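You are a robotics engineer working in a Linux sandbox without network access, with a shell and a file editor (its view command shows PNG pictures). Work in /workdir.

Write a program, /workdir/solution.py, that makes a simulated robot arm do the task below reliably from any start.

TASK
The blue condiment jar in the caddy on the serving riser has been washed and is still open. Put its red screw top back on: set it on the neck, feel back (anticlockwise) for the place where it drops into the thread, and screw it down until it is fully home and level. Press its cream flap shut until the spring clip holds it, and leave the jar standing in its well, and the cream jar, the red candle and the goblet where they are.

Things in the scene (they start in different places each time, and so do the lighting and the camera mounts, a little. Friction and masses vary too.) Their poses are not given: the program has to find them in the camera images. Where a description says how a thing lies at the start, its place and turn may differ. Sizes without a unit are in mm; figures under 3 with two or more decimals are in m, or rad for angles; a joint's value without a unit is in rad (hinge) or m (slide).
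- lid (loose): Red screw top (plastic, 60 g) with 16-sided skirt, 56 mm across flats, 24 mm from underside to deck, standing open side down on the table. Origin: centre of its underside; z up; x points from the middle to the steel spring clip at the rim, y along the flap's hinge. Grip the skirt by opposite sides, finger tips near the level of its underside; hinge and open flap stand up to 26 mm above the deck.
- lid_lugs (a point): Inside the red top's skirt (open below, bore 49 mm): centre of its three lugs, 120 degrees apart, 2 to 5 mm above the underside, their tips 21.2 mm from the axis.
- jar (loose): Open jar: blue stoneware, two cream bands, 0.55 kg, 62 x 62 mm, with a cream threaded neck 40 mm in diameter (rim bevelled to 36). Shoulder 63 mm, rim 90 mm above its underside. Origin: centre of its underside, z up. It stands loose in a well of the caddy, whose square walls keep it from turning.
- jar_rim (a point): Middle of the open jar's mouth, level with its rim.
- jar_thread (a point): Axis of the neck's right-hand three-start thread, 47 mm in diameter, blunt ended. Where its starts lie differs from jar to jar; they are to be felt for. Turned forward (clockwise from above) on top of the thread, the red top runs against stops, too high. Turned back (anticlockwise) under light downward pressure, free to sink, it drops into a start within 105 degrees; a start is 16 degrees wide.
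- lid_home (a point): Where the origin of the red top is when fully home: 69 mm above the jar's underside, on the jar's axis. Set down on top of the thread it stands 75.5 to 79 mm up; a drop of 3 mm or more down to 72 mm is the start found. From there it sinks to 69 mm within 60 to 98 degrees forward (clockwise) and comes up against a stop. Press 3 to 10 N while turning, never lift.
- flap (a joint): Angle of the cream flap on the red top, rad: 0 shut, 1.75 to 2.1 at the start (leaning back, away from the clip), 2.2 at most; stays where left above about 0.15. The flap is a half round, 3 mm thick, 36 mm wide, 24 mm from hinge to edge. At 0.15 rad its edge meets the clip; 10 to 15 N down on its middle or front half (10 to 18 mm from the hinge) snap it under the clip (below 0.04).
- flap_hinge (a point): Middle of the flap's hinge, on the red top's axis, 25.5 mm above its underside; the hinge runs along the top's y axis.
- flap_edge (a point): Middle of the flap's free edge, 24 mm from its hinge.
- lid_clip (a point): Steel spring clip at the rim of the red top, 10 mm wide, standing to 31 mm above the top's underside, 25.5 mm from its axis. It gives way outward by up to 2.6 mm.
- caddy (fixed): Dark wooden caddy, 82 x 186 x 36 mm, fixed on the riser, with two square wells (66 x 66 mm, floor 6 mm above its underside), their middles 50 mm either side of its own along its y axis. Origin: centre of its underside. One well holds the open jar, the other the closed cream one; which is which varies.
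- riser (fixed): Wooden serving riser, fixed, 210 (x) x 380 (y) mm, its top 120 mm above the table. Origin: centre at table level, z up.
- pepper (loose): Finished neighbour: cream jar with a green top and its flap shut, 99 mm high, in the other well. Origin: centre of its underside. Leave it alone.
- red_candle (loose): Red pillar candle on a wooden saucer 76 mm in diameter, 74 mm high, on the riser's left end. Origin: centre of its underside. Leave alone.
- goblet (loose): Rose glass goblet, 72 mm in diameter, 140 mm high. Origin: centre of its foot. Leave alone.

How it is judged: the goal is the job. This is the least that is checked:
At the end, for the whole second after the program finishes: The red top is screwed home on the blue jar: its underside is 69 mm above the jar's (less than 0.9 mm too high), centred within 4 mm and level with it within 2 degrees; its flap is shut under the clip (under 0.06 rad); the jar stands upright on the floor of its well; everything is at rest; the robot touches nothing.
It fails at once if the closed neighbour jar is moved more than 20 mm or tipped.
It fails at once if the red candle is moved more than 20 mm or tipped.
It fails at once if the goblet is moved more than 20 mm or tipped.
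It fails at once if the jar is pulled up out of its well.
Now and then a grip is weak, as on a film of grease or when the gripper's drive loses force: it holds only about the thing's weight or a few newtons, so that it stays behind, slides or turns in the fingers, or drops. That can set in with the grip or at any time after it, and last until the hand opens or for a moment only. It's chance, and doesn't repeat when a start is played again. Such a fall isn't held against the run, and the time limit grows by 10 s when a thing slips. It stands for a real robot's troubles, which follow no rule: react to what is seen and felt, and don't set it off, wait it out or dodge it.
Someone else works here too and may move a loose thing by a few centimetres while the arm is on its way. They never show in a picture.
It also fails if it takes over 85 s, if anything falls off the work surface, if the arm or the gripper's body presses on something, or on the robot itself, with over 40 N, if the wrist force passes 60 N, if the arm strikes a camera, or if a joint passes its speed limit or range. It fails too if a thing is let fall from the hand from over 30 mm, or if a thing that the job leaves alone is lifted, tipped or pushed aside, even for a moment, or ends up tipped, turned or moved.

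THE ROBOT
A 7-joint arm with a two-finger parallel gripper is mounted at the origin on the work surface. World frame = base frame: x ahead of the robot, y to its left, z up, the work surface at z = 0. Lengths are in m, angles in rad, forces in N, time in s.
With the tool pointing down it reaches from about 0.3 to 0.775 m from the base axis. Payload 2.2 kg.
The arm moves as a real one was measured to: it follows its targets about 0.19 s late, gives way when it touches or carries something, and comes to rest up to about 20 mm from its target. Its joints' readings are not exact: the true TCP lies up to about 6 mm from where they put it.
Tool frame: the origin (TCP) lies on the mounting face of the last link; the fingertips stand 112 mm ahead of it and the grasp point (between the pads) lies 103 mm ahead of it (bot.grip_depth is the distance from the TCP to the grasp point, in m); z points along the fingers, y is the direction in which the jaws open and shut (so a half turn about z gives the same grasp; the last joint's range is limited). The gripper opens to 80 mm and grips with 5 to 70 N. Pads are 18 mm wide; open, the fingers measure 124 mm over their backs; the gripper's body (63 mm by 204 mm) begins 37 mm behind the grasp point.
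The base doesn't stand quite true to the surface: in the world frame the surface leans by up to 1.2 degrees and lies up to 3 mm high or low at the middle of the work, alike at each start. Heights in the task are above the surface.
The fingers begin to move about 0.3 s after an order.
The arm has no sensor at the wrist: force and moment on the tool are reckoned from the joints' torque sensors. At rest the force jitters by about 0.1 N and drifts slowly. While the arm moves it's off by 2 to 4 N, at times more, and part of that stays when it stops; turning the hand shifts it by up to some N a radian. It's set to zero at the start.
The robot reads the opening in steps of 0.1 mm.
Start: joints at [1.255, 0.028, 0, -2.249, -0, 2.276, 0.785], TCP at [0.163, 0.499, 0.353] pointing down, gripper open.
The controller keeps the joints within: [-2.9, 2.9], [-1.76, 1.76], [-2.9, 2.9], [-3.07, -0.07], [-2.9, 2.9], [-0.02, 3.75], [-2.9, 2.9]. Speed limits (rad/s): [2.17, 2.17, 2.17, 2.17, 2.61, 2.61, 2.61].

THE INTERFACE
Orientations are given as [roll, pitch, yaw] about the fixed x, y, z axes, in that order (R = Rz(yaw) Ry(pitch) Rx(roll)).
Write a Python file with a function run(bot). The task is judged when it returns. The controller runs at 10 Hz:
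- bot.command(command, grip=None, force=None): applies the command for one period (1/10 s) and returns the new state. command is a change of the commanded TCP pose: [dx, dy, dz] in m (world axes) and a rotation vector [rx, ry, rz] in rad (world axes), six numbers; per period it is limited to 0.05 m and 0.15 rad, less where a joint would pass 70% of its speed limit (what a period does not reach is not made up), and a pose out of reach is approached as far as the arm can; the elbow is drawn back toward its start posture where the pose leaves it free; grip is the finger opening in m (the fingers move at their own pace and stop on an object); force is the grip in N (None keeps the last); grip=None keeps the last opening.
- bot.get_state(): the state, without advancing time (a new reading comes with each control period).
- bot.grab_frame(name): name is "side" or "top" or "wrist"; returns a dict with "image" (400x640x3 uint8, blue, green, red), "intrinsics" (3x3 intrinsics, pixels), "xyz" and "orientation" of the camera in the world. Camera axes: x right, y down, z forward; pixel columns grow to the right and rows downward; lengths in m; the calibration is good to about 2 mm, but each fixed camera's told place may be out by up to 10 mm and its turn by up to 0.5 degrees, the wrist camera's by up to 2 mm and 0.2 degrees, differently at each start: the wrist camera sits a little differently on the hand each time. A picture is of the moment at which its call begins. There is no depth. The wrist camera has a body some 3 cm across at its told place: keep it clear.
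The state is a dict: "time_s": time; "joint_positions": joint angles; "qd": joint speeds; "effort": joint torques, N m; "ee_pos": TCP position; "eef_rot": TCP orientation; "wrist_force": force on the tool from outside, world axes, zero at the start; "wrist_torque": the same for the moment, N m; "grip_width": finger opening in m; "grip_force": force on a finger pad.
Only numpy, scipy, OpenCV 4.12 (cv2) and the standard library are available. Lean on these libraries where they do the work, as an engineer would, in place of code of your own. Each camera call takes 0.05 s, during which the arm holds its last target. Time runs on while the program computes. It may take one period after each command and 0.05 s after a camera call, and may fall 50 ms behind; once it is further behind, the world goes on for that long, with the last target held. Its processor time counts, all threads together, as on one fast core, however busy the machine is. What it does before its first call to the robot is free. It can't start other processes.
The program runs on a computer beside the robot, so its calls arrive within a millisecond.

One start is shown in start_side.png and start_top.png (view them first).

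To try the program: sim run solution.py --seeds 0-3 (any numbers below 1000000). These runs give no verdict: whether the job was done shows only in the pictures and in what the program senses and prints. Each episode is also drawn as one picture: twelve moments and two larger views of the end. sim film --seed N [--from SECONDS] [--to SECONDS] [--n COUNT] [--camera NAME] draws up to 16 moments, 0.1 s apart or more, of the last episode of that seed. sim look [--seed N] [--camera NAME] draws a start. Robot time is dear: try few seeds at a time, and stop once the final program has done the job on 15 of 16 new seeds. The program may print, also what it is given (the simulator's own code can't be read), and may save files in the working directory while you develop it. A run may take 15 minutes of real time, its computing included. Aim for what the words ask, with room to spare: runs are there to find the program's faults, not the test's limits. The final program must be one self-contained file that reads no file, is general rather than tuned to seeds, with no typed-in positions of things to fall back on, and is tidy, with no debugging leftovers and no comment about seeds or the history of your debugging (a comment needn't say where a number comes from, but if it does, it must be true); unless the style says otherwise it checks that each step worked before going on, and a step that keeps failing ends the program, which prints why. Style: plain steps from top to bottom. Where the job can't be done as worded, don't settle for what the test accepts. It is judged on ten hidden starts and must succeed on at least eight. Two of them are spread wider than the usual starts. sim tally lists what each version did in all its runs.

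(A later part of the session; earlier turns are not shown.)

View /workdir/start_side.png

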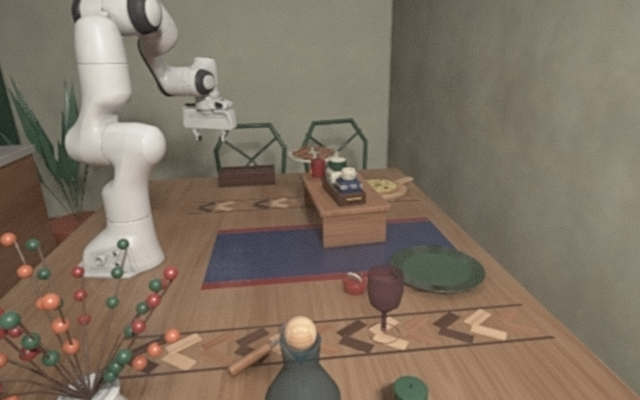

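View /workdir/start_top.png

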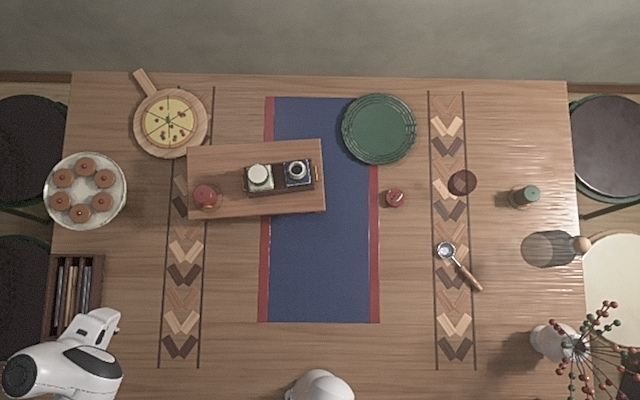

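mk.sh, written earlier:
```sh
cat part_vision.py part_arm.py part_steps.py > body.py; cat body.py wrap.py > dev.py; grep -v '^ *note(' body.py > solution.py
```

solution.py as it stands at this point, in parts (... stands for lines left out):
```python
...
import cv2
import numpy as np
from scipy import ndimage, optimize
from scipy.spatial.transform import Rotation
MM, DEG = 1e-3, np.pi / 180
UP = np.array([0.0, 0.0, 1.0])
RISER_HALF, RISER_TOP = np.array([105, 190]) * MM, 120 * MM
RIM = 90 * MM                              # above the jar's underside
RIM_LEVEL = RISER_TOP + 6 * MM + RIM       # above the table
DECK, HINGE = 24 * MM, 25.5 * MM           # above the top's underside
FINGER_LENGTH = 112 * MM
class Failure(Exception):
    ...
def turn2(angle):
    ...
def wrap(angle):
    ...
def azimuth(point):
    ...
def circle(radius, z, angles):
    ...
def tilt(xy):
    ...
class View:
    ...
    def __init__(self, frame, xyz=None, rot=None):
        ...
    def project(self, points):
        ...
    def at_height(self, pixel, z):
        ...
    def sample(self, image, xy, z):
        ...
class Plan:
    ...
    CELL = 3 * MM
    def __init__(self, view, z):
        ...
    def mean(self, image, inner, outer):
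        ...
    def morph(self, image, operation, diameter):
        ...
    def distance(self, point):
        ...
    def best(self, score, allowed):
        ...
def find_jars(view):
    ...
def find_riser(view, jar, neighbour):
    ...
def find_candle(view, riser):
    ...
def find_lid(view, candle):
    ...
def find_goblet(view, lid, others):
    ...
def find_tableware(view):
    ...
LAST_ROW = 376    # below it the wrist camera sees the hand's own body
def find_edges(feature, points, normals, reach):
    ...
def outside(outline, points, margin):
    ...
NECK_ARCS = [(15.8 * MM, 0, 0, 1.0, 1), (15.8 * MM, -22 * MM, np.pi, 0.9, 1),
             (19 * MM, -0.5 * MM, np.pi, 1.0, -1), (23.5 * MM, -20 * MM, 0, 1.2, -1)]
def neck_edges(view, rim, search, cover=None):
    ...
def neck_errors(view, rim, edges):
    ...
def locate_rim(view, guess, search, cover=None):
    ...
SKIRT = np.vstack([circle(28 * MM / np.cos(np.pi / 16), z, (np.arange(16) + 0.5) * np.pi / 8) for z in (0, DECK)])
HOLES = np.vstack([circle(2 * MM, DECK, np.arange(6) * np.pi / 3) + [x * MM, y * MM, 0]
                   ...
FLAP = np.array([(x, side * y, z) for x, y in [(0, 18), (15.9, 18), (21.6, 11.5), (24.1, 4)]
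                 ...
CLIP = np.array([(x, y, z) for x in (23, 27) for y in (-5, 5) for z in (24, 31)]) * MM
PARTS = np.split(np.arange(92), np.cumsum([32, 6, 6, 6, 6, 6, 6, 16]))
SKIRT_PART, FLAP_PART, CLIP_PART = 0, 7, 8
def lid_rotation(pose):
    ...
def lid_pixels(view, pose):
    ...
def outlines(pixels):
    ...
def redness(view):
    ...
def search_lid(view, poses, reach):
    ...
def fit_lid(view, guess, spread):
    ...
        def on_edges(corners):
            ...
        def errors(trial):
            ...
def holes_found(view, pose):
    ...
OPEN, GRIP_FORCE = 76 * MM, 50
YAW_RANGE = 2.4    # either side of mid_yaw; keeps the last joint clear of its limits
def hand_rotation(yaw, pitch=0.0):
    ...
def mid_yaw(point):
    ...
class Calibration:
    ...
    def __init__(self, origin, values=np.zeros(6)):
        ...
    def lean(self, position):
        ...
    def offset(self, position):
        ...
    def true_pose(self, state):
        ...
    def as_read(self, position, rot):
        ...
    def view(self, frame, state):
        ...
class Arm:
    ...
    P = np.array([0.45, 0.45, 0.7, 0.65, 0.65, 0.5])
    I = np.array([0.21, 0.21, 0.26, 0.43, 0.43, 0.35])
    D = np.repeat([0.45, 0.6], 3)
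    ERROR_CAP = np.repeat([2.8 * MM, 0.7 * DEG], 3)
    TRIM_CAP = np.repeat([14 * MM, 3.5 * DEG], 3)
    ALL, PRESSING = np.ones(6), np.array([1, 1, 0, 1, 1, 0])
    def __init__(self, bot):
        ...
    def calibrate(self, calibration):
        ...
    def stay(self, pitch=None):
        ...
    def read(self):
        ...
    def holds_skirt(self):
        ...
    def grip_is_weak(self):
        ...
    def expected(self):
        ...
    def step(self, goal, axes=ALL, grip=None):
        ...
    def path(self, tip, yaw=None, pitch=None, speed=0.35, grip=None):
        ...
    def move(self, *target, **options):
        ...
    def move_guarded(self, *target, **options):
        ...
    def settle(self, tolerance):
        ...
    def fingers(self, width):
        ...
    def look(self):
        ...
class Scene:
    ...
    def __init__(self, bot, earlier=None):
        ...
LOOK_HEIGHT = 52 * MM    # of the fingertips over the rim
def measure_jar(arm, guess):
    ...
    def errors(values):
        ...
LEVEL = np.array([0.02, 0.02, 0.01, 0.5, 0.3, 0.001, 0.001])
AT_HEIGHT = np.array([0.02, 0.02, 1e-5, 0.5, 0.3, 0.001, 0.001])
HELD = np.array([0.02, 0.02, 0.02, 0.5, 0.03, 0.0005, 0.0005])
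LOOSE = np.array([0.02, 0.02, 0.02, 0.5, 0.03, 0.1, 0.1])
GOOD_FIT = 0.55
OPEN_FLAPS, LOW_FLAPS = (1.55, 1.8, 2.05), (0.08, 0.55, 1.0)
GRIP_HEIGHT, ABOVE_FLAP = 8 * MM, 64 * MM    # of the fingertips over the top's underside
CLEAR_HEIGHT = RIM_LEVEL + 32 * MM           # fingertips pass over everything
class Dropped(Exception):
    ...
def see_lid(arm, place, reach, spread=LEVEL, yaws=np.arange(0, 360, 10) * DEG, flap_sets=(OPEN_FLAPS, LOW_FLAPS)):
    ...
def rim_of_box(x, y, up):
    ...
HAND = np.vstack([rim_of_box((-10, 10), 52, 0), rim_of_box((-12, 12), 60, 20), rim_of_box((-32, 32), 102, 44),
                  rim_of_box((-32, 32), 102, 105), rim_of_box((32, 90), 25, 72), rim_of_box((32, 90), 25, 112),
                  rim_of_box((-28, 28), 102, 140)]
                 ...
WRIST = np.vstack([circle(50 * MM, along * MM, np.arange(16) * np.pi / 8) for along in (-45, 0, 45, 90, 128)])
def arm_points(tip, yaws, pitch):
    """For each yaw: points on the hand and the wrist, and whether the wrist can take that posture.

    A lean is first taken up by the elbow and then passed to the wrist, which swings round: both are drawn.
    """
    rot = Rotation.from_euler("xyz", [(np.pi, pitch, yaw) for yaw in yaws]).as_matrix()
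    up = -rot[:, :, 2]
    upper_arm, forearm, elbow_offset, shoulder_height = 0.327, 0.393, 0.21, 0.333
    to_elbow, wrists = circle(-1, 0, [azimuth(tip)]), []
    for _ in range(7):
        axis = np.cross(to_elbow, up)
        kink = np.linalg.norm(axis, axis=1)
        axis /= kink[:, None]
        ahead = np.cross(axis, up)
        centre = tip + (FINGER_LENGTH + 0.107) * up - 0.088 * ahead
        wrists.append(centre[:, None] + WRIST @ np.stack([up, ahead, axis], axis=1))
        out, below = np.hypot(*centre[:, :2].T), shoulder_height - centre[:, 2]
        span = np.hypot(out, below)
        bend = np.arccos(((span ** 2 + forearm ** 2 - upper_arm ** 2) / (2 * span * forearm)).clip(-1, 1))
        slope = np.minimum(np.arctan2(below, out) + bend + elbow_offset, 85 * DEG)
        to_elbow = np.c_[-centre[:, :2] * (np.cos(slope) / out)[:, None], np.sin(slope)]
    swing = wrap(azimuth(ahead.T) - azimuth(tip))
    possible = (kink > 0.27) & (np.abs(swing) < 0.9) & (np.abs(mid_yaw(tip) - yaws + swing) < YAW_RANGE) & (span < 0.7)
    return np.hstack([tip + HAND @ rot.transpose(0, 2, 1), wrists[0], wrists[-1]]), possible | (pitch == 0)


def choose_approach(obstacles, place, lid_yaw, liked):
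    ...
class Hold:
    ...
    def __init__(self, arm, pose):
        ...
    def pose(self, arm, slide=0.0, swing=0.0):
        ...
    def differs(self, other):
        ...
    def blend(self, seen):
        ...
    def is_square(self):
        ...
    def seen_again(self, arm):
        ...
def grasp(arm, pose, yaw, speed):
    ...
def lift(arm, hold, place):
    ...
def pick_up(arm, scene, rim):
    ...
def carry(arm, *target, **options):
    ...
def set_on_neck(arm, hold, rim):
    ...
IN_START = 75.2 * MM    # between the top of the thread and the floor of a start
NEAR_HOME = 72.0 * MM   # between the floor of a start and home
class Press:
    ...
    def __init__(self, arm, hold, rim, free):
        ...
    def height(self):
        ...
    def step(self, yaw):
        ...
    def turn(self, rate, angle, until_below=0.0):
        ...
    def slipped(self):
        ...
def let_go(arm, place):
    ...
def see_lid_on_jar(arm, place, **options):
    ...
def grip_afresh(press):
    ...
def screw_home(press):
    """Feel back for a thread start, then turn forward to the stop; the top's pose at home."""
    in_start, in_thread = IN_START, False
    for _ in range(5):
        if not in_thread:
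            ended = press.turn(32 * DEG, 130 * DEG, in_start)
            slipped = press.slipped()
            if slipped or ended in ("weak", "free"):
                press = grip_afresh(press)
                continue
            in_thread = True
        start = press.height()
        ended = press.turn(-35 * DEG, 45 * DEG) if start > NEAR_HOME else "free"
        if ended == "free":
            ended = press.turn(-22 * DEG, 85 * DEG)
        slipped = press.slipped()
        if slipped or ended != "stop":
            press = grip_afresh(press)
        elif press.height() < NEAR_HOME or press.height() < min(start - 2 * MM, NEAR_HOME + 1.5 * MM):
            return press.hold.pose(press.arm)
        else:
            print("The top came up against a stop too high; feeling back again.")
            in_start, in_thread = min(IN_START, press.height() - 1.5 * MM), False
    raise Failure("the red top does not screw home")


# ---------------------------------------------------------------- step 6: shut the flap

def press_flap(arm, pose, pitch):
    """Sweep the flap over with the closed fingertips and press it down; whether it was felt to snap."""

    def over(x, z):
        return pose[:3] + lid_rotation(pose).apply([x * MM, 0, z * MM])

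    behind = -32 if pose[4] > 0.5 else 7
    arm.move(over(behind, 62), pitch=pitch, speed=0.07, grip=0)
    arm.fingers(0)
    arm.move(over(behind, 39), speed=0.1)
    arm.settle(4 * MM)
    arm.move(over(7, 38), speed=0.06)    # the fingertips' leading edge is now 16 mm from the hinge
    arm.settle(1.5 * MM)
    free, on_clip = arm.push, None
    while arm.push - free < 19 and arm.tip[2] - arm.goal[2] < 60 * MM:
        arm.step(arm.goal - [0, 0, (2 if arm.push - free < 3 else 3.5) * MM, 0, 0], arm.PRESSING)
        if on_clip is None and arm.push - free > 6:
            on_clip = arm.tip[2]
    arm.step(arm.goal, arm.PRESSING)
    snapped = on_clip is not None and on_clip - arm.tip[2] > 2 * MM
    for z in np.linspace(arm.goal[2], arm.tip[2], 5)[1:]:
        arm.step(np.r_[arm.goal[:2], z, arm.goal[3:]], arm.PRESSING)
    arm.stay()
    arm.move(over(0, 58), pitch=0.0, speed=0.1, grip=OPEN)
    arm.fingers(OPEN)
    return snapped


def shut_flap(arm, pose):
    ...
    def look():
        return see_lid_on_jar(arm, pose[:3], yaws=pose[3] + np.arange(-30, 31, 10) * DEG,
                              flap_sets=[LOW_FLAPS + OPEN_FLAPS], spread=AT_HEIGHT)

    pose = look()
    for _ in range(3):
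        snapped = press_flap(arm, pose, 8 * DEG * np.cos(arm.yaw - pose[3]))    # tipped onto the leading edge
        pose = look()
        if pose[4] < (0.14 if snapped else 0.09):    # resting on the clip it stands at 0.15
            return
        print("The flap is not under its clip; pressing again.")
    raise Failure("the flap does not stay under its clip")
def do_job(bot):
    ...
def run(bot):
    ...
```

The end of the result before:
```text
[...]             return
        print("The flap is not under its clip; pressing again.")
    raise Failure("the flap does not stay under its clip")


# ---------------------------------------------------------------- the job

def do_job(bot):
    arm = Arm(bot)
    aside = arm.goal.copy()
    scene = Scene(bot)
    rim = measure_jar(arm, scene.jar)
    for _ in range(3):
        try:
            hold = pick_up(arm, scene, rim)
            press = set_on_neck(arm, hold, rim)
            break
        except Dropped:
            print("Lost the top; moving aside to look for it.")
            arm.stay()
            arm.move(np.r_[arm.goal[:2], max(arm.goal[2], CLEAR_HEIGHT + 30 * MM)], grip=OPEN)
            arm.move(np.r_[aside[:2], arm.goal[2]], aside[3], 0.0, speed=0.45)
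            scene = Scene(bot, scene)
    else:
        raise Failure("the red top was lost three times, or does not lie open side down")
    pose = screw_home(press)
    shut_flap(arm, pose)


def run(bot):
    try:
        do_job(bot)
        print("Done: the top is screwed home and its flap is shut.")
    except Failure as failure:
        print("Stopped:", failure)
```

```bash
cd /workdir && python3 - <<'E'
def sub(f,pairs):
    s=open(f).read()
    for a,b in pairs:
        assert s.count(a)==1,(f,a,s.count(a))
        s=s.replace(a,b)
    open(f,'w').write(s)
sub('part_steps.py',[
('''            return press.hold.pose(press.arm)
''','''            print(f"The top sank from {start / MM:.1f} to {press.height() / MM:.1f} mm and met its stop.")
            return press.hold.pose(press.arm)
'''),
('''stands at 0.15
            return
''','''stands at 0.15
            print(f"The flap stands at {pose[4]:.2f} rad; its snap was {'felt' if snapped else 'not felt'}.")
            return
'''),
('''def press_flap(arm, pose, pitch):
''','''FLAP_FORCE = 15 + 4    # what the stiffest clip needs, and the error of the force reading


def press_flap(arm, pose, pitch):
'''),
("arm.push - free < 19 and","arm.push - free < FLAP_FORCE and"),
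('''    upper_arm, forearm, elbow_offset, shoulder_height = 0.327, 0.393, 0.21, 0.333
''','''    upper_arm, forearm, shoulder_height, wrist_length, wrist_offset = 0.327, 0.393, 0.333, 0.107, 0.088
    crank = 0.21    # angle between the forearm's axis and the line from wrist to elbow
'''),
("(FINGER_LENGTH + 0.107) * up - 0.088 * ahead","(FINGER_LENGTH + wrist_length) * up - wrist_offset * ahead"),
("+ bend + elbow_offset,","+ bend + crank,"),
])
E
sh mk.sh; awk 'length>120' solution.py; sim run solution.py --seeds 200-203 | tee final.txt
```

```text
seed 200: ran (45.68 s, 0.38 s of it while the program computed)
  peaks (forces smoothed over 0.04 s; joint_speed as a share of its limit): {'wrist_N': 12.34, 'joint_speed': 0.47}
  printed:
    The top sank from 74.1 to 71.3 mm and met its stop.
    The flap stands at 0.03 rad; its snap was felt.
    Done: the top is screwed home and its flap is shut.
seed 201: ran (59.61 s, 0.41 s of it while the program computed)
  peaks (forces smoothed over 0.04 s; joint_speed as a share of its limit): {'wrist_N': 25.5, 'joint_speed': 0.45}
  printed:
    The top sank from 72.2 to 69.7 mm and met its stop.
    The flap is not under its clip; pressing again.
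    The flap is not under its clip; pressing again.
    The flap stands at 0.08 rad; its snap was not felt.
    Done: the top is screwed home and its flap is shut.
seed 202: ran (54.66 s, 0.56 s of it while the program computed)
  peaks (forces smoothed over 0.04 s; joint_speed as a share of its limit): {'wrist_N': 19.38, 'joint_speed': 0.45}
  printed:
    The grip on the top is failing; taking it again.
    The top sank from 74.7 to 71.4 mm and met its stop.
    The flap stands at 0.06 rad; its snap was felt.
    Done: the top is screwed home and its flap is shut.
seed 203: ran (82.13 s, 1.32 s of it while the program computed)
  peaks (forces smoothed over 0.04 s; joint_speed as a share of its limit): {'wrist_N': 19.53, 'joint_speed': 0.45}; upsets: ['lid was moved 23 mm at 13.7 s']
  printed:
    Gripping the top afresh on the jar.
    Gripping the top afresh on the jar.
    Gripping the top afresh on the jar.
    Gripping the top afresh on the jar.
    The top sank from 70.8 to 70.8 mm and met its stop.
    The flap stands at 0.05 rad; its snap was felt.
    Done: the top is screwed home and its flap is shut.
seed 200 drawn, picture: /workdir/pics/film_23_200.png
seed 201 drawn, picture: /workdir/pics/film_23_201.png
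seed 202 drawn, picture: /workdir/pics/film_23_202.png
seed 203 drawn, picture: /workdir/pics/film_23_203.png
4 run
```

View /workdir/pics/film_23_201.png

View /workdir/pics/film_23_203.png

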